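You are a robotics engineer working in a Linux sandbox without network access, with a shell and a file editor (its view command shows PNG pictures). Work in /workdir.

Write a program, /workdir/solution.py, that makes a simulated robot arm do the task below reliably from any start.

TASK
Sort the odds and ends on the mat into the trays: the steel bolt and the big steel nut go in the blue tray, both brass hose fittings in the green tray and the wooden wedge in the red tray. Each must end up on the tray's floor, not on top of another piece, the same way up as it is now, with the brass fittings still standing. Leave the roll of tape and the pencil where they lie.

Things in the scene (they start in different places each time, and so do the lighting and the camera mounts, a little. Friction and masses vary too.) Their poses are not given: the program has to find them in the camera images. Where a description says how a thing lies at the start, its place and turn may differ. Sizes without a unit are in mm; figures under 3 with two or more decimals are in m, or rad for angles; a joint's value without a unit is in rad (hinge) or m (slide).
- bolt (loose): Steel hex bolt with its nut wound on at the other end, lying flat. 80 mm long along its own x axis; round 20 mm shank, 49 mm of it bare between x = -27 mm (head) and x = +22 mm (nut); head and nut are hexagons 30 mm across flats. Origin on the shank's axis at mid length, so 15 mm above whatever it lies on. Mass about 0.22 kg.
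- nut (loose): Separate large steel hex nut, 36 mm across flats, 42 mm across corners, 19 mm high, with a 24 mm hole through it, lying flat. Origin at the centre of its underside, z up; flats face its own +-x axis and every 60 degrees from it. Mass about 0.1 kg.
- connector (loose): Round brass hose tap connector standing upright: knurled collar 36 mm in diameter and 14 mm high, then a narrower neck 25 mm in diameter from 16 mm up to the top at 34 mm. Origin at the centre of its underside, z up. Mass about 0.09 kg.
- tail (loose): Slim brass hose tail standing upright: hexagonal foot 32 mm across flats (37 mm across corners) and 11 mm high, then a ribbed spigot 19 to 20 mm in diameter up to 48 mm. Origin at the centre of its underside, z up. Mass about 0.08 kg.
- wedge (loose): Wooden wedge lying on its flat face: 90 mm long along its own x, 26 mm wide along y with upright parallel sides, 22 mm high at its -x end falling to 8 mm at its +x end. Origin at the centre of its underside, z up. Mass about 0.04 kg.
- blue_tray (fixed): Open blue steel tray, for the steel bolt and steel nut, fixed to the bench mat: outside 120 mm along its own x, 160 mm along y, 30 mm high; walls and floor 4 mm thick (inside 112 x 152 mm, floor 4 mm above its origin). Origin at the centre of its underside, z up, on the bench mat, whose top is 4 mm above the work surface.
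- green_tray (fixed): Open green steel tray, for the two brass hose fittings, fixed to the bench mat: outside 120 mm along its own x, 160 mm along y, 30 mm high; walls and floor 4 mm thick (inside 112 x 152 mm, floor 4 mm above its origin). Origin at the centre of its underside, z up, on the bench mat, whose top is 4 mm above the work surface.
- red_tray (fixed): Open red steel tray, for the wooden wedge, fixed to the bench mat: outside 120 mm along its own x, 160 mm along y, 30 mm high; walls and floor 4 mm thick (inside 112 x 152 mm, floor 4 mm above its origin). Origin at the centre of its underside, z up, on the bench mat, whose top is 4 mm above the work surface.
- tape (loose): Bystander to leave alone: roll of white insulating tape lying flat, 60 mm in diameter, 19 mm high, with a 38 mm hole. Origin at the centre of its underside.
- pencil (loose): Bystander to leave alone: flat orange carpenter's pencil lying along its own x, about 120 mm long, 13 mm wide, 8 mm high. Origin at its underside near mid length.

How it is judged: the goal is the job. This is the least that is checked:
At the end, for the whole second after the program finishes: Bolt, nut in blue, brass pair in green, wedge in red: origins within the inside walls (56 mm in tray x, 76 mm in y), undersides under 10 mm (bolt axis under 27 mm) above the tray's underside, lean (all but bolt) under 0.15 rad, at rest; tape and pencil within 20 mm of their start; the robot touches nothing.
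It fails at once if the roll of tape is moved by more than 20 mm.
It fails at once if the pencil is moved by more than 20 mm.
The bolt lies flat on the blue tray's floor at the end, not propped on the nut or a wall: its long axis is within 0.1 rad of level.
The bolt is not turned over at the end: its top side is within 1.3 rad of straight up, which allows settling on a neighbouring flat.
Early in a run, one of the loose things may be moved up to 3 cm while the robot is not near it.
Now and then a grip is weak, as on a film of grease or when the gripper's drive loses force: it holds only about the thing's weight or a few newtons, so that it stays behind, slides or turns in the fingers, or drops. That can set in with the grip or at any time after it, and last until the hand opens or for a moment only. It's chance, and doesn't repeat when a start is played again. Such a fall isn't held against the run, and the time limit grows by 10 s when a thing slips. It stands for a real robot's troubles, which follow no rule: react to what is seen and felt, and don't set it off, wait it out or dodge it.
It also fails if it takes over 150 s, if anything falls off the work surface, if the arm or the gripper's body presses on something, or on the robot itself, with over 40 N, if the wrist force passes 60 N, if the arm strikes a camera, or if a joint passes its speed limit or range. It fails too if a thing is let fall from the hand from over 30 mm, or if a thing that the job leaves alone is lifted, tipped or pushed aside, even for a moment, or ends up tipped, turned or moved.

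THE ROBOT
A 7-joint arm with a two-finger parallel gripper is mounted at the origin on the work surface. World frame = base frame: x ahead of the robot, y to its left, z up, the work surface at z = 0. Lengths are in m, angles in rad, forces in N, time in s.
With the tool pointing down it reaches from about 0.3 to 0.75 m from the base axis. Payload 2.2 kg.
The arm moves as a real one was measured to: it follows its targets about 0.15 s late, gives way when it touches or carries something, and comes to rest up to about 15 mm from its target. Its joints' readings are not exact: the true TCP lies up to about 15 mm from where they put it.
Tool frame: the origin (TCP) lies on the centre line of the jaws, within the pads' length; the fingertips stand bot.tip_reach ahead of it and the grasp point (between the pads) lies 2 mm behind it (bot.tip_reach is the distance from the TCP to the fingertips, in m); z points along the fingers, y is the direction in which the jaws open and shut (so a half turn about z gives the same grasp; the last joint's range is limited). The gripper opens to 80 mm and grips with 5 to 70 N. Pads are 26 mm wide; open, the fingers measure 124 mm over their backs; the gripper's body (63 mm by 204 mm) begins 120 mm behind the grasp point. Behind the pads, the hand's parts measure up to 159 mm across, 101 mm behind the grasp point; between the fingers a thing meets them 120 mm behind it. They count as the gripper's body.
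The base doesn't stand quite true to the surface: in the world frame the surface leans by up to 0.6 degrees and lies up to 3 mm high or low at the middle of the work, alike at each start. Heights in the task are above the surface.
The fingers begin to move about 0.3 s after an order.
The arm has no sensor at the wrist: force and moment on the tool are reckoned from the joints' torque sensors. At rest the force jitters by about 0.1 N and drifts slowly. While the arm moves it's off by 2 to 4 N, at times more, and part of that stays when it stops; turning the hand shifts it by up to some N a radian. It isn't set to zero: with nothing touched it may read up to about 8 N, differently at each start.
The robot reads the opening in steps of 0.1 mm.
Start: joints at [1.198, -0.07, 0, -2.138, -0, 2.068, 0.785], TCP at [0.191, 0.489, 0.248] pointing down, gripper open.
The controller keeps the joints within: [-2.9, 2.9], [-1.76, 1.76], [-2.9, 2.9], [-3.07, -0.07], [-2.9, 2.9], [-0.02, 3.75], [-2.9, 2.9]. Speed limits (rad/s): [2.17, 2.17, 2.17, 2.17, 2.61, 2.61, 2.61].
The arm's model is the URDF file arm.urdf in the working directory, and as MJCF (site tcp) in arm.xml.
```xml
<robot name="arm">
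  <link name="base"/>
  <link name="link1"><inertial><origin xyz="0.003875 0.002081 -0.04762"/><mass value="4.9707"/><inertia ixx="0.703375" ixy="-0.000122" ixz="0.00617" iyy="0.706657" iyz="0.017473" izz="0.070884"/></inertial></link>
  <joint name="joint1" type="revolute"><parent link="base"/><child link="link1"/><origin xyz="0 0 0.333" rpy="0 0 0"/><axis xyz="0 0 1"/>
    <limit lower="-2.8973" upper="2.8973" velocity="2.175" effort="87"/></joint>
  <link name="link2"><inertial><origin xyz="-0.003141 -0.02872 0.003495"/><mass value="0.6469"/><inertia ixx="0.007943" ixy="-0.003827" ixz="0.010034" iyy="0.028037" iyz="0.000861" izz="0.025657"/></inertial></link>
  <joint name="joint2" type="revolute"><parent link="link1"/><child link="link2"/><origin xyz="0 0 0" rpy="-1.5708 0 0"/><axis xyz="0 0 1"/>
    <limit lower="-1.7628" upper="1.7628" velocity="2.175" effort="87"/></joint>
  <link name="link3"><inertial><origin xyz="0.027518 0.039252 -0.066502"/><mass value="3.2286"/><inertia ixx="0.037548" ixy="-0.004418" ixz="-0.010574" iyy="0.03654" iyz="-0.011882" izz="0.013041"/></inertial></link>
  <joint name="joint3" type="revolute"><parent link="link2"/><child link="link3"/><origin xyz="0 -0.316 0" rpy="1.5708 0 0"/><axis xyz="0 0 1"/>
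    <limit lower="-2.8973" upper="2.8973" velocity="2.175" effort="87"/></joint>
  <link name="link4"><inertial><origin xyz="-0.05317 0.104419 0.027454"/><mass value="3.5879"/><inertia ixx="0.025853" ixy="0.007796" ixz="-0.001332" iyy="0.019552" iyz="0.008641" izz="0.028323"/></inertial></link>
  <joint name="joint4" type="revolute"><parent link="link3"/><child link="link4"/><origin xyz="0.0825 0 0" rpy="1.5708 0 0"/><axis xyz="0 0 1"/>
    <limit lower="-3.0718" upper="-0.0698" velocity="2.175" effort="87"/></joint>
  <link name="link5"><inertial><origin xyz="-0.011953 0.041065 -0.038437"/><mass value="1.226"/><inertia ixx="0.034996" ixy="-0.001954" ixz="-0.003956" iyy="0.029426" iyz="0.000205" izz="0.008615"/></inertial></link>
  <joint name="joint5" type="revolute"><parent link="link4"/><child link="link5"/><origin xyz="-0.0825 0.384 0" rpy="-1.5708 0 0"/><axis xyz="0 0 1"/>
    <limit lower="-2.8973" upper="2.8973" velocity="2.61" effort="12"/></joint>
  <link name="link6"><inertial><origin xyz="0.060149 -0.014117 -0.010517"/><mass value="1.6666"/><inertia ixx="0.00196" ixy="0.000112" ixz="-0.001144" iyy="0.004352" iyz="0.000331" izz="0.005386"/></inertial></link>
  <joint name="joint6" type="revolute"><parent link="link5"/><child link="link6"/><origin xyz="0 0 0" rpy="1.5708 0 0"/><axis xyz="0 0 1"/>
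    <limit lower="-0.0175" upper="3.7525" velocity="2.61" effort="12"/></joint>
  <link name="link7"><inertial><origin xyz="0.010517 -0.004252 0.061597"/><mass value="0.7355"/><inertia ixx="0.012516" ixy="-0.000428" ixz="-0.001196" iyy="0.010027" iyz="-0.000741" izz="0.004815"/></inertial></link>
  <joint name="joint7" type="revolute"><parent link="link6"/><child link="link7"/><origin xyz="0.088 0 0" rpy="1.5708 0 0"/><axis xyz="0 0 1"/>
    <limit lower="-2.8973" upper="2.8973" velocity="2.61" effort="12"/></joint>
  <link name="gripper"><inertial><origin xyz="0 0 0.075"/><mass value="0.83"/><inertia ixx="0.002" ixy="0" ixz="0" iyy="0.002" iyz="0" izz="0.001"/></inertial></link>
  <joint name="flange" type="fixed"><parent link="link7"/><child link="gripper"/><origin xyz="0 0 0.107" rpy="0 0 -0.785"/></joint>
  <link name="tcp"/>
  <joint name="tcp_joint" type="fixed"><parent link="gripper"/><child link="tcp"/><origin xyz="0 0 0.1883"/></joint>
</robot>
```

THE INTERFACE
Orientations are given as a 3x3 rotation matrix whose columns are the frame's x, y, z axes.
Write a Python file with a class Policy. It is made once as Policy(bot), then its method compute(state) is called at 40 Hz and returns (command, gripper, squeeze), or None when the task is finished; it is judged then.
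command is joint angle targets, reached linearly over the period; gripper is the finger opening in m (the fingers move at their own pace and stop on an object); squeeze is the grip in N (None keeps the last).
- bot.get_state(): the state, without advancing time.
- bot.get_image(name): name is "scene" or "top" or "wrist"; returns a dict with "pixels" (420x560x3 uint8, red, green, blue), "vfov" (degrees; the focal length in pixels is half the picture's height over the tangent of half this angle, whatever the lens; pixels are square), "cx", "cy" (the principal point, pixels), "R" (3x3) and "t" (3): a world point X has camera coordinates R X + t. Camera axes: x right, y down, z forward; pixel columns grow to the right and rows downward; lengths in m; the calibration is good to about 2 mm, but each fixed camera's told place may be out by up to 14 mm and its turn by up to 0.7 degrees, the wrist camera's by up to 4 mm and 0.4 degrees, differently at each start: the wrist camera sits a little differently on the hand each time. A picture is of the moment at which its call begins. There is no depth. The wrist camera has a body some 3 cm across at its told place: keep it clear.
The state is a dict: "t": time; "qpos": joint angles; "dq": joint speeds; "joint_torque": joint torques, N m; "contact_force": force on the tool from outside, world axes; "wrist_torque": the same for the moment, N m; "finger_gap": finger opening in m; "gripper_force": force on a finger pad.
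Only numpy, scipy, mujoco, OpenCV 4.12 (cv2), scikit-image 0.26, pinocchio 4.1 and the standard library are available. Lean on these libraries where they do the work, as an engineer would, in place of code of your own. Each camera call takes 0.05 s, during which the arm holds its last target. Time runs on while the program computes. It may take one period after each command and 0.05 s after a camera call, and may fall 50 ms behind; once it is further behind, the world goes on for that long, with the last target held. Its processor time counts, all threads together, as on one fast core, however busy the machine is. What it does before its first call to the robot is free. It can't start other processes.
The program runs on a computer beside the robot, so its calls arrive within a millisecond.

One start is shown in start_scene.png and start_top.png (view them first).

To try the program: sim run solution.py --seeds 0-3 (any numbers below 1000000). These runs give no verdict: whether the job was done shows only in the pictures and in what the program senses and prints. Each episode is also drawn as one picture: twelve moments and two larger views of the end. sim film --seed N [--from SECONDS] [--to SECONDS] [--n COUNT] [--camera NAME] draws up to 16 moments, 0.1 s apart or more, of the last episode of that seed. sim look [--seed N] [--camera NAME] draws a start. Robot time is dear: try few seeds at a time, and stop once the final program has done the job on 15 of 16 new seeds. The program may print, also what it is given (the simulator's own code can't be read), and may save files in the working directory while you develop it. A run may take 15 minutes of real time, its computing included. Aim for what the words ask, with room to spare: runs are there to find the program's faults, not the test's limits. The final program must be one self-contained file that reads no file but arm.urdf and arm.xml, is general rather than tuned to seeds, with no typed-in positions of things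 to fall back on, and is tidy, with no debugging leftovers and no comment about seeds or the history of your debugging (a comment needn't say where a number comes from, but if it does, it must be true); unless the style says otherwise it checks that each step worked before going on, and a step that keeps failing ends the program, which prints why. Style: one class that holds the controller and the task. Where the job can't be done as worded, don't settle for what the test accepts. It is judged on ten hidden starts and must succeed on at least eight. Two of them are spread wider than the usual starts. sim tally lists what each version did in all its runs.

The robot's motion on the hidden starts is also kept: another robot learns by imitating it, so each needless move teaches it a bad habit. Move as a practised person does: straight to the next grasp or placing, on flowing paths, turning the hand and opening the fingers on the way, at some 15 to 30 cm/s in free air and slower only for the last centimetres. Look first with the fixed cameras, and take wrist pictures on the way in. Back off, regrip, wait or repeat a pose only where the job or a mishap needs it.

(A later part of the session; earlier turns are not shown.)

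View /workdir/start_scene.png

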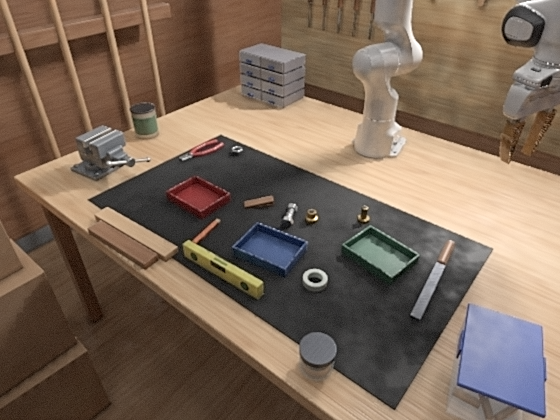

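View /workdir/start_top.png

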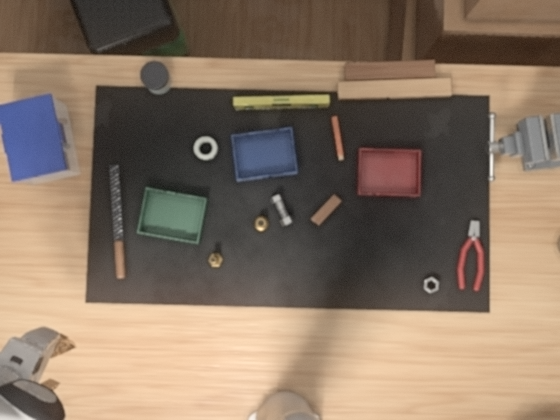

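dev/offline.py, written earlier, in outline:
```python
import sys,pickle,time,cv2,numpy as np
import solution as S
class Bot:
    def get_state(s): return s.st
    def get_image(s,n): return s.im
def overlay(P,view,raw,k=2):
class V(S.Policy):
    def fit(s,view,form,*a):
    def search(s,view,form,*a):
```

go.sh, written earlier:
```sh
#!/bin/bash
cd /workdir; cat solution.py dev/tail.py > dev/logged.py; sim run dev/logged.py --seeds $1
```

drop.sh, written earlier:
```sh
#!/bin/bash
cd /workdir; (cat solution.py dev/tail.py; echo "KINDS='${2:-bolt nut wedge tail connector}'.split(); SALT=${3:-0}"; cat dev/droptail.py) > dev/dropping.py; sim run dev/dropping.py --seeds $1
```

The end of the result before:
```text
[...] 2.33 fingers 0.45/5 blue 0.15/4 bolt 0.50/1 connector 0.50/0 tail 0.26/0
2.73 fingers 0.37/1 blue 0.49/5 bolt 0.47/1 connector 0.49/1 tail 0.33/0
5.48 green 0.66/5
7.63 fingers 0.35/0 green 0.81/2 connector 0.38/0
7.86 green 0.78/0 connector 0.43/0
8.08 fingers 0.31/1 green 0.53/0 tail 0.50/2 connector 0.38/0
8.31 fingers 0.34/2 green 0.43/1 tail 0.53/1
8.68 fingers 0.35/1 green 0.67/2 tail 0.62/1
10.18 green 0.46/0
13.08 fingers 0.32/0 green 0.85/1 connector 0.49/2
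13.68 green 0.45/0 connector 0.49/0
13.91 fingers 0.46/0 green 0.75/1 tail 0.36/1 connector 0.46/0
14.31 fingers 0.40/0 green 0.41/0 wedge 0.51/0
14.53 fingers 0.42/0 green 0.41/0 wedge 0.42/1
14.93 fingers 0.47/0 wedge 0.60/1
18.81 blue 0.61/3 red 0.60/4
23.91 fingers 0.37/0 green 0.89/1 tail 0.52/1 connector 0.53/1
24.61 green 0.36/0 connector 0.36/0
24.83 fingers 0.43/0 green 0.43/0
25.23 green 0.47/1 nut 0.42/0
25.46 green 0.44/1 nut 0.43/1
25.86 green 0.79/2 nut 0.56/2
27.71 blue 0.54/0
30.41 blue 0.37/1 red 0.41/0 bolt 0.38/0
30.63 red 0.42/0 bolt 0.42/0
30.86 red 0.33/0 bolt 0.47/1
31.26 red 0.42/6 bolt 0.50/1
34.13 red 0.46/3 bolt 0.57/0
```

```bash
cd /workdir; cat > dev/fv.py <<'E'
from offline import *
rows=[]
for name in '96018 8095 65415 42599 72027 5694'.split():
    L=pickle.load(open(f'data/r{name}.pkl','rb')); pics=[p for p in L['pics'] if p['n']=='wrist']; row=[]
    ok=[p for p in pics if p['st']['t']==0 or p['st']['finger_gap']>.04 and np.ptp([k['st']['finger_gap'] for k in L['ticks'] if abs(k['st']['t']-p['st']['t'])<.09])<.001]
    for p in [ok[0],ok[3],ok[6]]:
        if p['im']['pixels'].ndim<3: p['im']['pixels']=cv2.imdecode(p['im']['pixels'],1)
        b=Bot(); b.st,b.im=p['st'],p['im']; P=V(b); v=P.take('wrist'); P.see_fingers(v); print(P.x[S.MOUNT]*1e3); v.clear[:]=1; v.dq=v.dq*0
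        row.append(overlay(P,v,b.im['pixels'],4)[860:1160,620:1320])
    rows.append(np.hstack(row))
cv2.imwrite('m.png',np.vstack(rows))
E
python dev/fv.py
```

View /workdir/m.png

```text
 take 3ms   fit fingers 0.53/3 3ms[ 2.2 -1.2 -1.1  0.8  1.1 -0.8]
 take 3ms   fit fingers 0.44/0 3ms[ 0.8  0.4  0.3 -0.1  0.7 -0.3]
 take 3ms   fit fingers 0.44/2 3ms[ 1.9 -0.8  0.1  0.4  1.1 -0.3]
 take 1ms   fit fingers 0.39/3 3ms[0. 0. 0. 0. 0. 0.]
 take 1ms   fit fingers 0.54/3 3ms[ 2.3 -0.5  0.3  0.4  1.5  0.2]
 take 1ms   fit fingers 0.62/3 3ms[ 2.3 -0.2  0.4  0.3  1.6  0.3]
 take 1ms   fit fingers 0.15/1 3ms[0. 0. 0. 0. 0. 0.]
 take 1ms   fit fingers 0.57/6 2ms[ 3.1  1.3  1.2 -0.5  2.4 -0.3]
 take 1ms   fit fingers 0.65/6 3ms[ 3.4  1.3  0.9 -0.5  2.3 -0.3]
 take 1ms   fit fingers 0.47/0 2ms[ 0.3  0.8 -0.  -0.4  0.4  0.1]
 take 1ms   fit fingers 0.63/2 3ms[ 0.6  2.2  0.8 -1.1  0.7 -0.2]
 take 1ms   fit fingers 0.50/1 3ms[ 0.7  1.   0.4 -0.4  0.6  0.1]
 take 1ms   fit fingers 0.50/2 3ms[ 0.7 -1.8  0.2  1.2  0.4 -0.2]
 take 1ms   fit fingers 0.58/1 3ms[ 0.6 -0.9  0.3  0.7  0.3  0.1]
 take 1ms   fit fingers 0.25/0 2ms[0. 0. 0. 0. 0. 0.]
 take 1ms   fit fingers 0.70/3 3ms[-1.  -2.1 -1.4  1.3 -1.2  0.1]
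 take 1ms   fit fingers 0.56/2 3ms[-1.2 -1.2 -0.6  0.8 -0.6  0.5]
 take 1ms   fit fingers 0.56/1 3ms[-1.1 -0.8 -0.5  0.7 -0.9  0.1]
```

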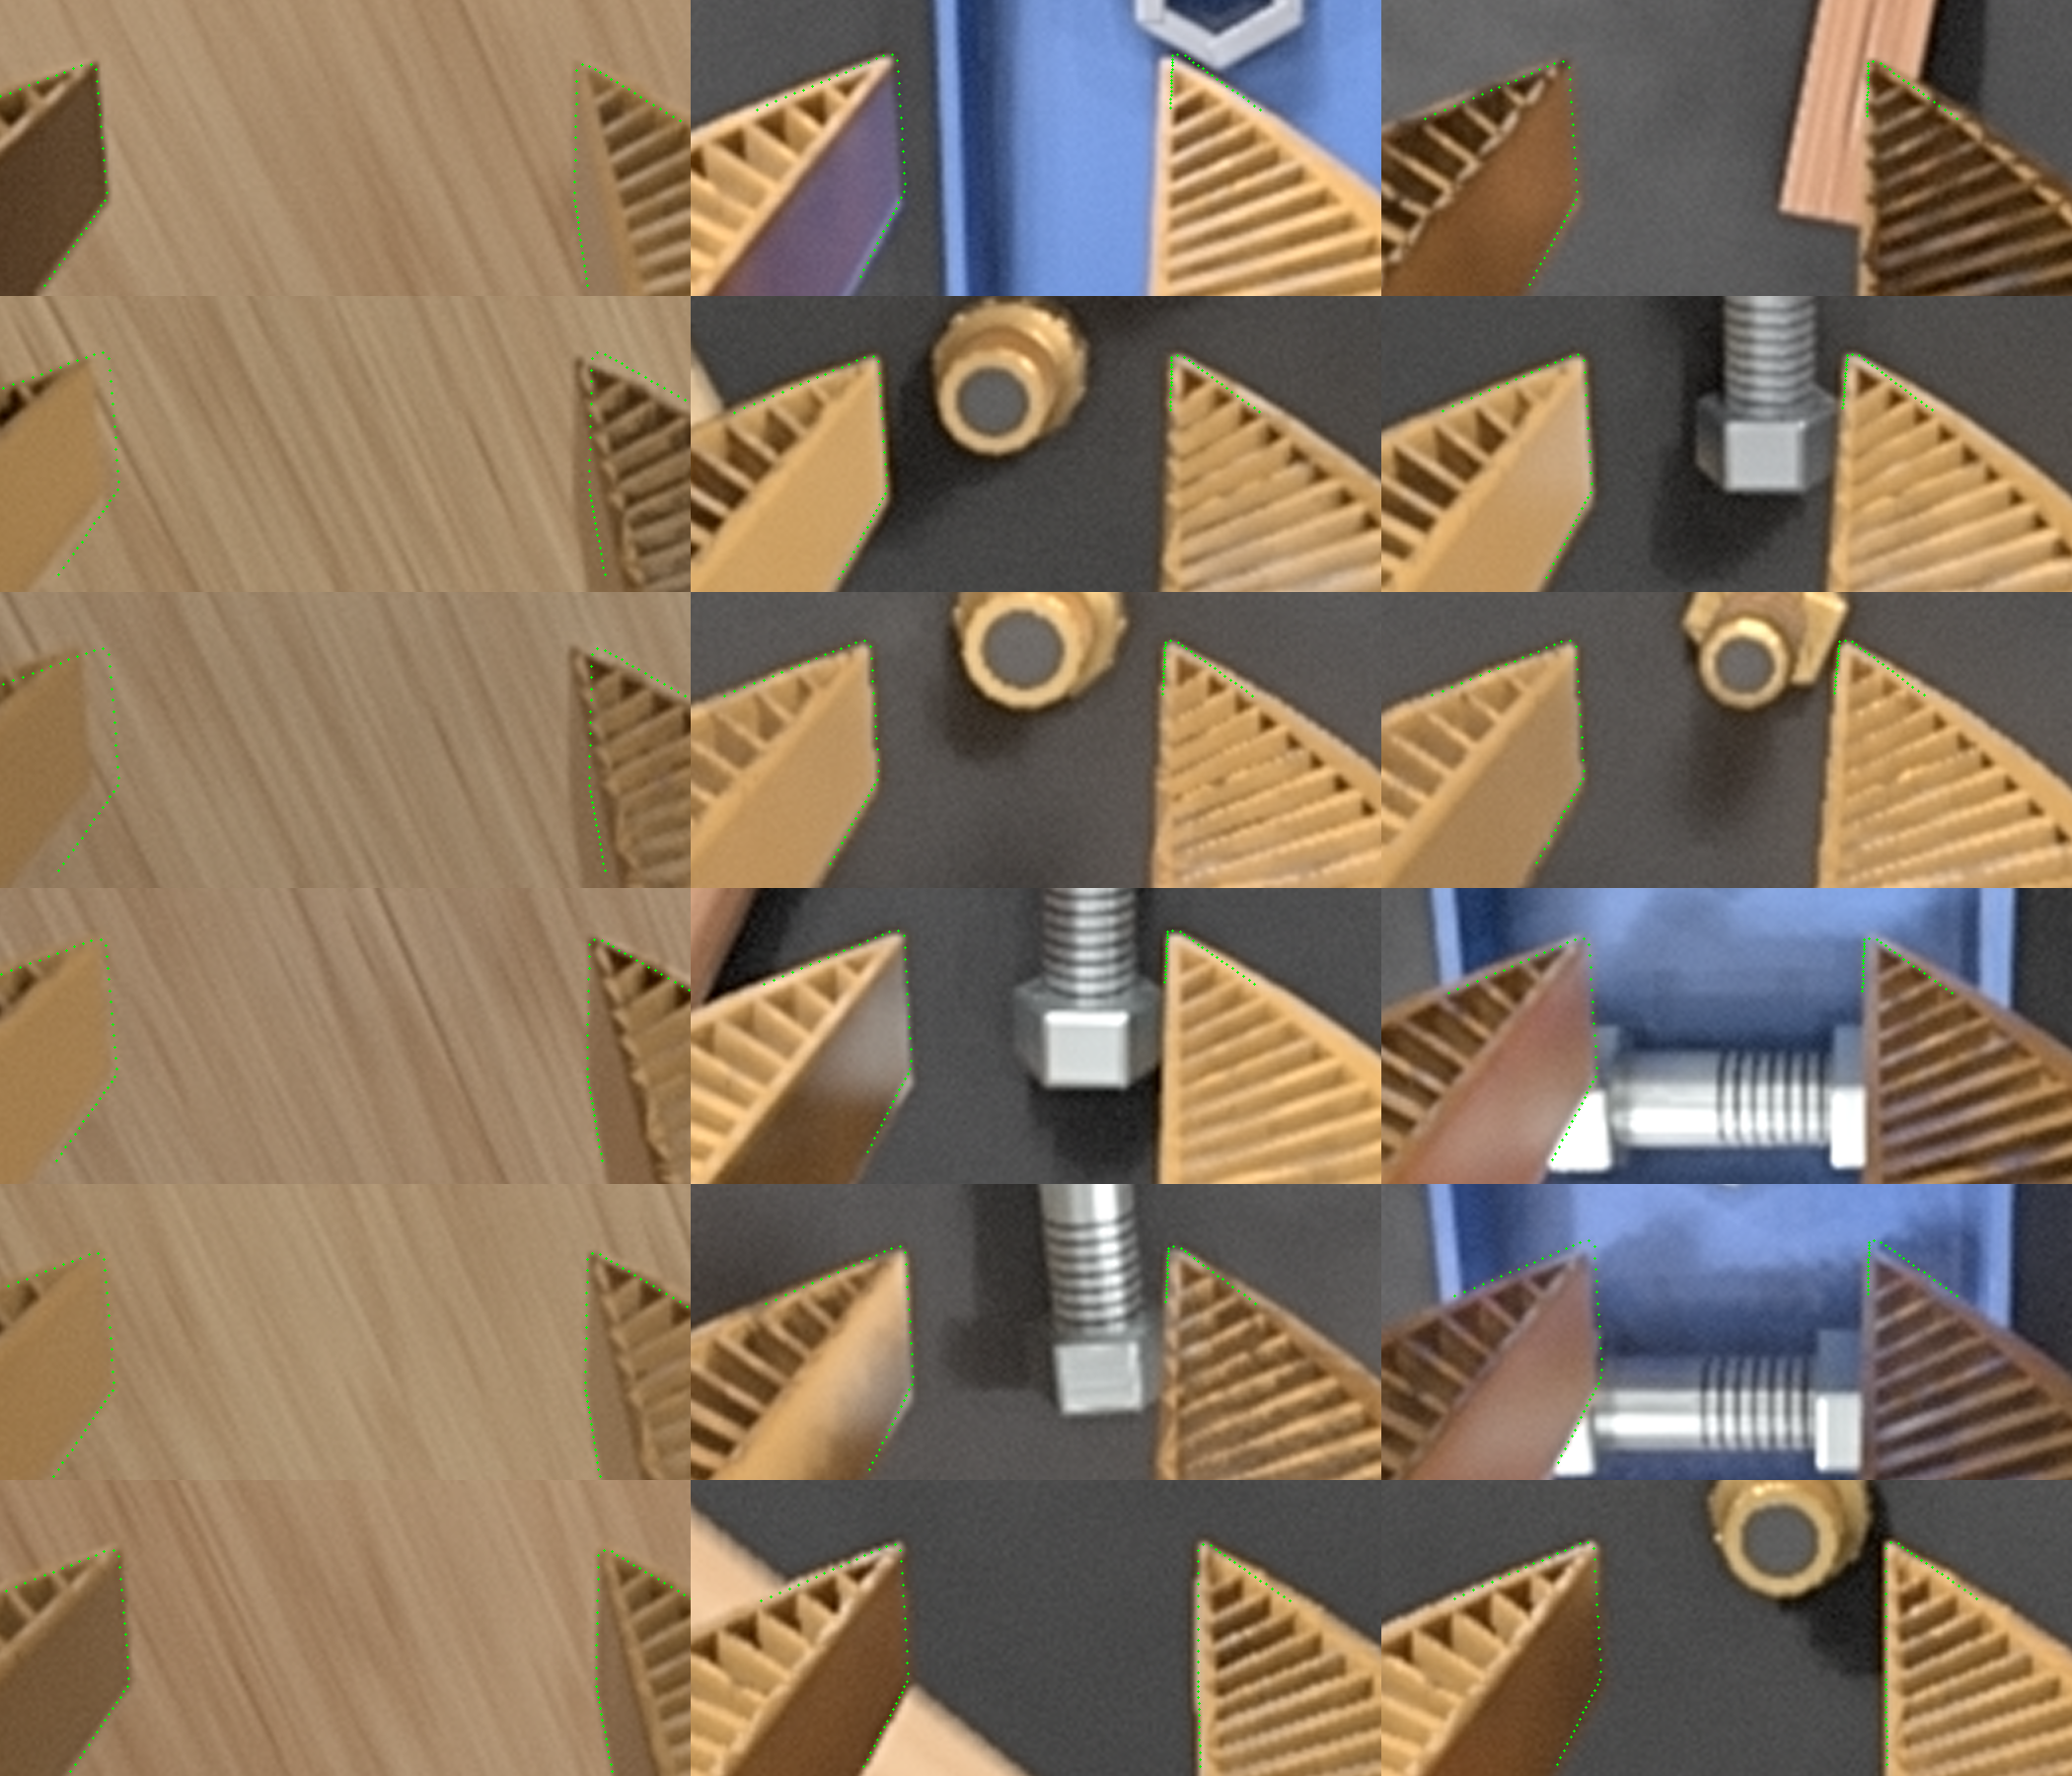

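```bash
cd /workdir && sed -n 1,520p solution.py
```

```bash
cd /workdir && sed -n 521,900p solution.py
```

```bash
cd /workdir && sed -n 901,1300p solution.py; ls dev data; cat dev/fv.py dev/replay.py dev/go.sh dev/drop.sh dev/ed.py
```

```text
"""Sort a bolt, a nut, two brass fittings and a wedge into three trays.

Seeing: each thing is a few convex solids. A colour template finds it roughly, and its edges then
update one Kalman filter that holds the things' places and the errors of cameras, joints and bench.
Moving: the hand follows a sum of overlapping smooth strokes, so lifting, crossing, turning,
descending and the corrections from wrist pictures all blend into one path.
"""
import itertools
from types import SimpleNamespace as Record

import cv2
import mujoco
import numpy as np
from scipy.ndimage import gaussian_filter1d
from scipy.spatial import ConvexHull, cKDTree
from skimage.measure import regionprops

PERIOD = 0.025
TIME_LIMIT = 146.0
MAT, FLOOR = 0.004, 0.008           # tops of the mat and of a tray's floor above the work surface
TRAY_INSIDE = np.array([0.056, 0.076])
WORK_CENTRE, WORK_REACH = np.array([0.55, 0.0]), 0.52       # the square searched from above
TRAY_OF = {"bolt": "blue", "nut": "blue", "connector": "green", "tail": "green", "wedge": "red"}
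FALLEN_TILTS = {"tail": (1.4, 1.73, 2.05), "connector": (1.57, 1.83),
                "bolt": (-0.6, -0.33, 0.33, 0.6), "wedge": (-0.6, -0.33, 0.33, 0.6)}
WAITING, SET_DOWN, SORTED, LOST = "waiting", "set down", "sorted", "lost"
MAX_TRIES = 6                       # grips, and searches, for one piece

# Hand and pace.
PAD_HALF_WIDTH = 0.013
MAX_OPENING = 0.08
EMPTY_GAP = 0.005
SQUEEZE = 28.0
RELEASE = 0.01                      # how much wider than a piece the fingers open to let it go
OVERREACH = 0.006                   # how far below the expected floor the hand feels for it
CRUISE, CLIMB, SINK, CREEP = 0.26, 0.18, 0.14, 0.035    # m/s
TURN, TILT = 1.15, 0.6                                  # rad/s
VIEW_HEIGHT = 0.125                 # of the TCP, for wrist pictures on the way in
MAX_LEAN = 0.87
TOUCH, KNOCK = 4.0, 15.0            # N

# The arm acts as springs and dampers on joints and flange, with dry friction and a delay.
JOINT_STIFFNESS = np.diag([40.0, 30, 50, 25, 35, 25, 10])
JOINT_DAMPING = np.diag([4.0, 6, 5, 5, 3, 2, 1])
FLANGE_STIFFNESS = np.diag([750.0] * 3 + [15] * 3)
FLANGE_DAMPING = np.diag([37.0] * 3 + [2] * 3)
FRICTION = np.array([1.0, 1.5, 0.8, 0.75, 0.6, 0.8, 0.35])
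DELAY = 0.085
POSTURE = [2, 4]                    # the joints that are at zero while the hand points down
TARGET_SPEED = np.repeat([1.8, 2.2], [4, 3])            # rad/s

# The filter's state: these errors, then x, y and yaw of each thing.
JOINTS, SLACK, MOUNT, TOP, BENCH, LAG = np.split(np.arange(29), [7, 13, 19, 25, 28])
SLACK_SIGMA = np.repeat([0.0015, 0.003], 3)     # hand's error that joint offsets don't explain
PRIOR_SIGMA = np.r_[[0.006] * 7, SLACK_SIGMA, np.repeat([0.0016, 0.003, 0.008, 0.007], 3),
                    0.002, 0.006, 0.006, 0.004]
EXPOSURE = 0.012                    # roughly; a moving camera's picture lags by half of it, plus LAG

# Hue and its half width in degrees, and the saturations between which the colour fades in.
COLOURS = {"red": (358, 14, 0.15, 0.3), "green": (152, 35, 0.08, 0.16),
           "blue": (220, 20, 0.2, 0.32), "brass": (42, 15, 0.1, 0.22), "wood": (22, 11, 0.1, 0.22)}

MIN_SCORE = 0.3                     # of a colour template's match
MIN_SUPPORT = (0.35, 0.22)          # of an edge fit, to an upright and to a fallen shape


class Failure(Exception):
    """The job can't be carried on."""


def altered(record, **changes):
    return Record(**{**vars(record), **changes})


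def wrap(angle, period=2 * np.pi):
    return (angle + period / 2) % period - period / 2


def fade(value, low, high):
    return np.clip((value - low) / (high - low), 0, 1)


def turn(*vector):
    return cv2.Rodrigues(np.array(vector, float))[0]


def hand_rotation(yaw, pitch=0.0):
    return turn(0, 0, yaw) @ np.diag([1.0, -1, -1]) @ turn(0, pitch, 0)


def twists(point):
    """Maps a shift of `point` and a turn about it to the same motion told at the world's origin."""
    x, y, z = point
    matrix = np.eye(6)
    matrix[:3, 3:] = [[0, -z, y], [z, 0, -x], [-y, x, 0]]
    return matrix


def progress(stroke, t):
    """Share of a stroke done at time t: a steady speed between two smooth ramps."""
    def ramped(s):
        u = np.clip(s / stroke.ramp, 0, 1)
        return stroke.ramp * (u ** 3 - u ** 4 / 2) + np.maximum(s - stroke.ramp, 0)
    return (ramped(t - stroke.start) - ramped(t - stroke.start - stroke.span)) / stroke.span


def stroke(delta, start, span, ramp):
    """A change of the hand's pose that lasts span + ramp seconds."""
    return Record(delta=np.array(delta, float), start=start, span=max(span, 0.05), ramp=ramp)


def vertical(change, start, speed, ramp):
    return stroke(change * np.eye(7)[2], start, abs(change) / speed, ramp)


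def end_of(stroke):
    return stroke.start + stroke.span + stroke.ramp


def ring(radius, sides, z):
    angles = (np.arange(sides) + 0.5) * 2 * np.pi / sides
    return np.c_[radius * np.cos(angles), radius * np.sin(angles), np.full(sides, z)]


def prism(radius, sides, low, high):
    return np.vstack([ring(radius, sides, low), ring(radius, sides, high)])


def box(x, y, high):
    return np.array(list(itertools.product((-x, x), (-y, y), (0, high))))


def grip(point, width, yaw=0.0, step=np.pi, lean=0.0, cost=0.0):
    """A way to hold a piece: the fingertips' place in its frame and the width between them.
    The hand's yaw is the piece's plus `yaw` plus any multiple of `step`, or free if that is 0."""
    return Record(point=np.array(point), width=width, yaw=yaw, step=step, lean=lean, cost=cost)


def shape(kind, colour, parts, period=2 * np.pi, step=0.003, **details):
    """Convex parts, with points along their edges and the normals of the faces that meet there.
    `period` is the turn after which it looks the same, `hole` the rim of a hole in its top."""
    rows, planes = [], []
    for index, corners in enumerate(parts):
        hull = ConvexHull(corners)
        planes.append(np.unique(hull.equations.round(6), axis=0))
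        for face, neighbours in enumerate(hull.neighbors):
            for k, other in enumerate(neighbours):
                first, second = hull.equations[[face, other], :3]
                if other > face and first @ second < 0.999:
                    a, b = corners[np.delete(hull.simplices[face], k)]
                    length = np.linalg.norm(b - a)
                    count = max(1, round(length / step))
                    rows += [np.r_[a + (b - a) * (i + 0.5) / count, (b - a) / length, first, second,
                                   index] for i in range(count)]
    rows, corners = np.array(rows), np.vstack(parts)
    defaults = dict(hole=None, outline=rows[:, :3], tilt=0.0, bright_size=None)
    return Record(kind=kind, colour=colour, parts=parts, period=period, planes=planes,
                  points=rows[:, :3], tangents=rows[:, 3:6], first=rows[:, 6:9],
                  second=rows[:, 9:12], part=rows[:, 12], corners=corners,
                  height=corners[:, 2].max(), radius=np.hypot(*corners[:, :2].T).max(),
                  **{**defaults, **details})


def make_shapes():
    """Everything as it stands at the start, in the order in which it is looked for."""
    def along_x(*parts):
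        return [part[:, [2, 1, 0]] + [0, 0, 0.015] for part in parts]

    wedge = box(0.045, 0.013, 0.022)
    wedge[(wedge[:, 0] > 0) & (wedge[:, 2] > 0), 2] = 0.008
    bolt = along_x(prism(0.0173, 6, -0.04, -0.027), prism(0.01, 16, -0.027, 0.022),
                   prism(0.0173, 6, 0.022, 0.038))
    rim = np.array([[x, y, 0.03] for x in np.arange(-0.06, 0.061, 0.004)
                    for y in np.arange(-0.08, 0.081, 0.004) if abs(x) > 0.055 or abs(y) > 0.075])
    shapes = [shape(colour, colour, [box(0.06, 0.08, 0.03)], np.pi, 0.007, outline=rim)
              for colour in ("blue", "green", "red")]
    shapes += [
        shape("tape", "grey", [prism(0.03, 24, 0, 0.019)], 0, hole=ring(0.019, 24, 0.019)),
        shape("pencil", "wood", [box(0.06, 0.0065, 0.008)], np.pi),
        shape("wedge", "wood", [wedge], mass=0.04, grips=[grip((0, 0, 0.003), 0.026)]),
        shape("nut", "grey", [prism(0.0208, 6, 0, 0.019)], np.pi / 3, hole=ring(0.0139, 6, 0.019),
              mass=0.1, grips=[grip((0, 0, 0.004), 0.036, np.pi / 2, np.pi / 3)]),
        shape("bolt", "grey", bolt, bright_size=(0.027, 0.082), mass=0.22, grips=[grip((0, 0, 0.004), 0.02)]),
        shape("connector", "brass", [prism(0.018, 24, 0, 0.014), prism(0.0125, 20, 0.014, 0.034)], 0,
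              hole=ring(0.008, 8, 0.034), mass=0.09, grips=[grip((0, 0, 0.019), 0.025, step=0)]),
        shape("tail", "brass", [prism(0.0185, 6, 0, 0.011), prism(0.0098, 16, 0.011, 0.048)], np.pi / 3,
              hole=ring(0.0062, 8, 0.048), mass=0.08, grips=[grip((0, 0, 0.017), 0.02, step=0)])]
    return {s.kind: s for s in shapes}


def tipped(upright, tilt):
    """A piece as it may lie after a fall, turned about its y axis: a fitting on its side, the bolt
    or the wedge with one end on a wall. A leaning grip lets the hand turn it back."""
    rotation = turn(0, tilt, 0)
    corners = upright.corners @ rotation.T
    shift = -np.array([(corners[:, 0].min() + corners[:, 0].max()) / 2, 0, corners[:, 2].min()])
    usual = upright.grips[0]
    if upright.colour == "brass":
        along = shift[0] + 0.0265
        grips = [grip((along, 0, 0.0125), usual.width, lean=np.pi / 4),
                 grip((along + 0.004, 0, 0.004), usual.width, cost=4.0)]
    else:
        grips = [grip(rotation @ usual.point + shift, usual.width, lean=tilt)]
    return shape(upright.kind, upright.colour, [part @ rotation.T + shift for part in upright.parts],
                 tilt=tilt, upright=(shift, rotation), mass=upright.mass, grips=grips)


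def make_fingers():
    """The last centimetres of the fingers, in the tool frame, with the jaws shut."""
    sections = ((0.015, 0.012, 0.0014), (-0.04, 0.014, 0.0217))     # z, half width, back
    fingers = shape("fingers", None, [np.array([[x, side * y, z] for z, half, back in sections
                                                for x in (-half, half) for y in (-0.0003, back)])
                                      for side in (-1, 1)], step=0.002)
    near_tips = fingers.points[:, 2] > -0.015
    return altered(fingers, planes=[], **{field: getattr(fingers, field)[near_tips]
                                          for field in ("points", "tangents", "first", "second", "part")})


class Policy:
    def __init__(self, bot):
        cv2.setNumThreads(1)
        self.bot = bot
        self.model = mujoco.MjModel.from_xml_path("arm.xml")
        self.data = mujoco.MjData(self.model)
        self.shapes = make_shapes()
        self.fallen = [tipped(self.shapes[kind], tilt) for kind, tilts in FALLEN_TILTS.items() for tilt in tilts]
        self.fingers = make_fingers()

        self.things = [Record(shape=s, index=len(PRIOR_SIGMA) + 3 * i + np.arange(3), level=MAT,
                              known=False, sightings=0, seen_at=-1.0, misses=0,
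                              status=WAITING, grips=0, searches=0, failed=[])
                       for i, s in enumerate(self.shapes.values())]
        self.trays = {t.shape.kind: t for t in self.things[:3]}
        self.pieces = [t for t in self.things if t.shape.kind in TRAY_OF]
        self.x = np.zeros(len(PRIOR_SIGMA) + 3 * len(self.things))
        self.cov = np.diag(np.r_[PRIOR_SIGMA, np.ones(3 * len(self.things))] ** 2)
        self.finger_sightings = 0

        self.state = bot.get_state()
        self.now = self.state["t"]
        self.target = self.q_ref = self.state["qpos"].copy()
        position, rotation = self.forward(self.q_ref)
        # The hand's reference (x, y, z, yaw, pitch, joint 3, joint 5), as the readings tell it.
        self.origin = np.r_[position, np.arctan2(rotation[1, 0], rotation[0, 0]), 0, 0, 0]
        self.strokes = []
        self.history = [(self.now, self.q_ref)]
        self.bias_torque = np.zeros(7)
        self.opening = MAX_OPENING
        self.held = None
        self.lead = 0.0
        self.home = self.origin.copy()
        self.last_view = self.top_view = self.clutter = None
        self.seeing = None
        self.task = self.run()

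    def compute(self, state):
        self.state, self.now = state, state["t"]
        try:
            if self.now > TIME_LIMIT:
                raise Failure("out of time")
            next(self.task)
        except StopIteration:
            return None
        except Failure as failure:
            print(f"Stopped: {failure}")
            return None
        if self.seeing and next(self.seeing, "done") == "done":
            self.seeing = None
        return self.servo(), self.opening, SQUEEZE

    # ------------------------------------------------------------------ the arm

    def forward(self, q):
        self.data.qpos[:] = q
        mujoco.mj_kinematics(self.model, self.data)
        return self.data.site_xpos[0].copy(), self.data.site_xmat[0].reshape(3, 3).copy()

    def jacobian(self, point):
        """Of a point on the hand, at the joint angles last given to forward()."""
        matrix = np.zeros((6, 7))
        mujoco.mj_comPos(self.model, self.data)
        mujoco.mj_jac(self.model, self.data, matrix[:3], matrix[3:], point, self.model.nbody - 1)
        return matrix

    def inverse(self, pose, q, steps):
        """Joint angles near q for (x, y, z, yaw, pitch). If angles for joints 3 and 5 follow, they
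        are kept firmly, which tames the wrist's singularity; else those joints stay near zero."""
        q, goal = q.copy(), hand_rotation(*pose[3:5])
        posture, firmness = (pose[5:], 0.5) if len(pose) > 5 else (np.zeros(2), 0.004)
        weights = np.repeat([5, 1, firmness], [3, 3, 2])
        for _ in range(steps):
            position, rotation = self.forward(q)
            error = np.r_[pose[:3] - position, cv2.Rodrigues(goal @ rotation.T)[0].ravel(), posture - q[POSTURE]]
            matrix = weights[:, None] * np.vstack([self.jacobian(position), np.eye(7)[POSTURE]])
            step = np.linalg.solve(matrix.T @ matrix + 5e-5 * np.eye(7), matrix.T @ (weights * error))
            q += step / max(1, np.abs(step).max() / 0.5)
        return q

    def joints_for(self, pose):
        bearing = np.arctan2(pose[1], pose[0])
        q = self.inverse(pose * [1, 1, 1, 1, 0], np.array([bearing, 0.3, 0, -2.2, 0, 2.5, 0.785 + bearing - pose[3]]), 5)
        for share in (0.25, 0.5, 0.75, 1) if pose[4] else ():
            q = self.inverse(pose * [1, 1, 1, 1, share], q, 4)
        return q

    def strain(self, pose):
        """Cost of leaning the hand: large near the joints' limits, at full stretch or near the base."""
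        if not pose[4]:
            return 0.0
        q = self.joints_for(pose)
        miss = np.linalg.norm(self.forward(q)[0] - pose[:3])
        margin = np.minimum(q - self.model.jnt_range[:, 0], self.model.jnt_range[:, 1] - q).min()
        wrist = np.hypot(*self.data.xpos[[6, 8], :2].T).min()
        awkward = miss > 0.002 or margin < 0.25 or wrist < 0.26 or q[3] > -0.8
        return 100.0 * awkward + 0.5 * abs(q[4])

    def servo(self):
        """Joint targets: the reference, led so as to make up for damping, friction and load."""
        due = self.bot.get_state()["t"] + PERIOD + self.lead
        before, q, after = (self.inverse(pose, self.q_ref, 3)
                            for pose in self.reference(due + PERIOD * np.arange(-1, 2)))
        speed, acceleration = (after - before) / (2 * PERIOD), (after - 2 * q + before) / PERIOD ** 2
        self.q_ref = q
        self.history = self.history[-20:] + [(due, q)]
        self.lead = 0.0
        times, angles = map(np.array, zip(*self.history))
        expected = np.array([np.interp(self.now - DELAY, times, a) for a in angles.T])
        error = expected - self.state["qpos"]

        position, _ = self.forward(q)
        flange, tool = self.jacobian(self.data.xpos[-1]), self.jacobian(position)
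        stiffness = JOINT_STIFFNESS + flange.T @ FLANGE_STIFFNESS @ flange
        damping = JOINT_DAMPING + flange.T @ FLANGE_DAMPING @ flange
        self.bias_torque = np.clip(self.bias_torque + 2.0 * PERIOD * stiffness @ error,
                                   -1.5 * FRICTION, 1.5 * FRICTION)
        inertial = np.zeros(7)
        mujoco.mj_makeM(self.model, self.data)
        mujoco.mj_mulM(self.model, self.data, inertial, acceleration)
        torque = inertial + damping @ speed + FRICTION * np.tanh((speed + 3 * error) / 0.03) + self.bias_torque
        if self.held:
            torque += tool[2] * 9.81 * self.held.shape.mass
        target = q + np.linalg.solve(stiffness, torque) + 0.2 * error
        reach = TARGET_SPEED * np.clip(due - self.history[-2][0], PERIOD, 3 * PERIOD)
        target = self.target + np.clip(target - self.target, -reach, reach)
        self.target = np.clip(target, self.model.jnt_range[:, 0] + 0.08, self.model.jnt_range[:, 1] - 0.08)
        return self.target

    def reference(self, t, strokes=None):
        strokes = self.strokes if strokes is None else strokes
        return sum((np.multiply.outer(progress(s, t), s.delta) for s in strokes),
                   np.multiply.outer(np.ones_like(t), self.origin))

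    def destination(self):
        return self.origin + sum(s.delta for s in self.strokes)

    def time_left(self):
        return max([end_of(s) - self.now for s in self.strokes], default=0.0)

    def brake(self, strokes):
        """Ends strokes as soon as their ramps allow."""
        for s in strokes:
            span = min(s.span, max(self.now + PERIOD - s.start, 0.05))
            s.delta, s.span = s.delta * (span / s.span if s.start < self.now else 0), span
            s.start = min(s.start, self.now)

    def freeze(self):
        """Stays where the hand now is, on touching something."""
        self.origin = self.reference(self.now - DELAY)
        self.origin[2] = self.forward(self.state["qpos"])[0][2]
        self.strokes = []
        self.history = [(self.now, self.state["qpos"])]

    def finish_move(self):
        while self.strokes and self.time_left() > -DELAY:
            yield

    def close_on_whatever_is_there(self):
        """Waits until the closing fingers press on something or on each other."""
        deadline, gaps = self.now + 1.6, []
        while self.now < deadline:
            gaps.append(self.state["finger_gap"])
            if gaps[-1] < EMPTY_GAP or (self.state["gripper_force"] > 0.5 and len(gaps) > 3
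                                        and np.ptp(gaps[-3:]) < 0.0003):
                break
            yield
        return self.state["finger_gap"]

    # ------------------------------------------------------------------ the estimate

    def hand(self, q, x):
        """The tool's true pose for readings q, and its derivative by the state."""
        position, rotation = self.forward(q + x[JOINTS])
        derivative = np.zeros((6, len(x)))
        derivative[:, JOINTS] = twists(position) @ self.jacobian(position)
        derivative[:, SLACK] = twists(position)
        return position + x[SLACK[:3]], turn(*x[SLACK[3:]]) @ rotation, derivative

    def camera(self, view, x):
        """A camera's true pose and its derivative by the state."""
        if view.name == "top":
            position, rotation, error = view.position, view.rotation, TOP
            derivative = np.zeros((6, len(x)))
        else:
            position, rotation, derivative = self.hand(view.q - view.dq * (EXPOSURE / 2 + x[LAG]), x)
            derivative[:, LAG] = -derivative[:, JOINTS] @ view.dq[:, None]
            position, rotation, error = position + rotation @ view.position, rotation @ view.rotation, MOUNT
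        derivative[:, error] = twists(position) @ np.kron(np.eye(2), rotation)
        return position + rotation @ x[error[:3]], rotation @ turn(*x[error[3:]]), derivative

    def bench(self, xy):
        return self.x[BENCH] @ [1, xy[0] - 0.5, xy[1]]

    def pose(self, thing, x=None):
        """A thing's pose and its derivative by the state."""
        x = self.x if x is None else x
        px, py, yaw = x[thing.index]
        lever = np.array([1, px - 0.5, py])
        position = np.array([px, py, x[BENCH] @ lever + thing.level])
        derivative = np.zeros((6, len(x)))
        derivative[[0, 1, 5], thing.index] = 1
        derivative[2, BENCH] = lever
        derivative[[3, 4], BENCH[[2, 1]]] = 1, -1
        rotation = turn(x[BENCH[2]], -x[BENCH[1]], 0) @ turn(0, 0, yaw)
        return position, rotation, twists(position) @ derivative

    def put(self, thing, place, sigma):
        """Starts a thing's estimate afresh."""
        self.x[thing.index] = place
        self.cov[thing.index, :] = self.cov[:, thing.index] = 0
        self.cov[thing.index, thing.index] = np.array([sigma, sigma, 20 * sigma]) ** 2
        thing.known = True
        if thing.shape.kind in TRAY_OF:
            thing.level = FLOOR if self.tray_at(place[:2]) else MAT

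    def tray_at(self, xy):
        for kind, tray in self.trays.items():
            position, rotation, _ = self.pose(tray)
            if np.all(np.abs((xy - position[:2]) @ rotation[:2, :2]) < TRAY_INSIDE):
                return kind
        return None

    def to_readings(self, pose):
        """The reference that puts the hand at a true pose."""
        q = self.joints_for(pose)
        told, told_rotation = self.forward(q)
        true, true_rotation, _ = self.hand(q, self.x)
        twist = cv2.Rodrigues(true_rotation @ told_rotation.T)[0][2, 0]
        pose = pose - np.r_[true - told, twist, 0]
        return np.r_[pose, self.joints_for(pose)[POSTURE] if pose[4] else (0, 0)]

    # ------------------------------------------------------------------ pictures

    def take(self, name):
        state = self.bot.get_state()
        image = self.bot.get_image(name)
        pixels = image["pixels"]
        focal = pixels.shape[0] / 2 / np.tan(np.radians(image["vfov"]) / 2)
        rotation = np.array(image["R"]).T
        view = Record(name=name, q=state["qpos"], dq=state["dq"], gap=state["finger_gap"], time=state["t"],
                      rotation=rotation, position=-rotation @ image["t"],
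                      lens=np.array([[focal, 0, image["cx"]], [0, focal, image["cy"]], [0, 0, 1]]),
                      clear=np.ones(pixels.shape[:2], np.uint8))

        # The mat serves as the grey card, and its local brightness as the background.
        small = cv2.resize(pixels, None, fx=0.25, fy=0.25, interpolation=cv2.INTER_AREA)
        hsv = cv2.cvtColor(small, cv2.COLOR_RGB2HSV)
        mat = (hsv[..., 1] < 50) & (hsv[..., 2] < 150)
        grey = np.median(small[mat], axis=0) + 0.5 if mat.any() else np.full(3, 80.0)
        view.pixels = cv2.transform(pixels.astype(np.float32), np.diag(grey.mean() / grey))
        background = np.where(hsv[..., 1] < 50, hsv[..., 2], grey.max()).astype(np.uint8)
        background = cv2.medianBlur(background, 15 if name == "top" else 31)
        view.background = cv2.resize(background, pixels.shape[1::-1])
        if name == "wrist":
            self.attach_to_hand(view)
        else:
            self.find_patches(view)
        return view

    @staticmethod
    def find_patches(view):
        """Masks a top picture to the mat, and labels and measures the patches that stand out on it."""
        _, saturation, value = cv2.split(cv2.cvtColor(view.pixels, cv2.COLOR_RGB2HSV))
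        dark = ((saturation < 0.15) & (value < 150) | (value < 100)).astype(np.uint8)
        dark = cv2.morphologyEx(dark, cv2.MORPH_OPEN, np.ones((9, 9), np.uint8))
        mat = max(cv2.findContours(dark, cv2.RETR_EXTERNAL, cv2.CHAIN_APPROX_SIMPLE)[0], key=cv2.contourArea)
        view.clear = cv2.fillConvexPoly(np.zeros_like(dark), cv2.convexHull(mat), 1)
        contrast = cv2.morphologyEx(value, cv2.MORPH_TOPHAT, np.ones((19, 19), np.uint8))
        view.standing_out = (((value > 1.35 * view.background + 5) & (contrast > 25) | (saturation > 0.45))
                             * cv2.erode(view.clear, np.ones((5, 5), np.uint8)))
        patches = cv2.morphologyEx(view.standing_out, cv2.MORPH_CLOSE, np.ones((3, 3), np.uint8))
        _, view.patches = cv2.connectedComponents(patches)
        sizes = [sorted(cv2.minAreaRect(region.coords.astype(np.float32))[1]) for region in regionprops(view.patches)]
        view.patch_sizes = np.array([(0, 0)] + sizes) * view.position[2] / view.lens[0, 0]

    def attach_to_hand(self, view):
        """Tells a wrist picture's pose in the tool frame, and lets the hand's slack drift."""
        position, rotation = self.forward(view.q)
        view.position, view.rotation = rotation.T @ (view.position - position), rotation.T @ view.rotation
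        travelled = 0.01 + 0.3 * np.linalg.norm(view.q - (self.last_view or view).q)
        kept = np.exp(-travelled / 0.4)
        self.x[SLACK] *= kept
        self.cov[SLACK, :] *= kept
        self.cov[:, SLACK] *= kept
        self.cov[SLACK, SLACK] += (1 - kept ** 2) * SLACK_SIGMA ** 2
        self.last_view = view

        self.mask_hand(view)

    def mask_hand(self, view):
        """Marks the pixels of a wrist picture that the fingers and their load leave clear."""
        solids = [np.array([[x, side * (view.gap / 2 + y), z] for x in (-0.0145, 0.0145)
                            for z, back in ((0.016, 0.002), (-0.03, 0.022), (-0.11, 0.044))
                            for y in (0, back)]) for side in (-1, 1)]
        if self.held:
            solids.append(self.held.shape.corners @ self.held.in_hand[1].T + self.held.in_hand[0])
        camera = view.position + view.rotation @ self.x[MOUNT[:3]], view.rotation @ turn(*self.x[MOUNT[3:]])
        view.clear = np.ones_like(view.clear)
        for solid in solids:
            hull = cv2.convexHull(self.project(view, camera, solid).round().astype(np.int32))
            cv2.polylines(cv2.fillConvexPoly(view.clear, hull, 0), [hull], True, 0, 5)
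```

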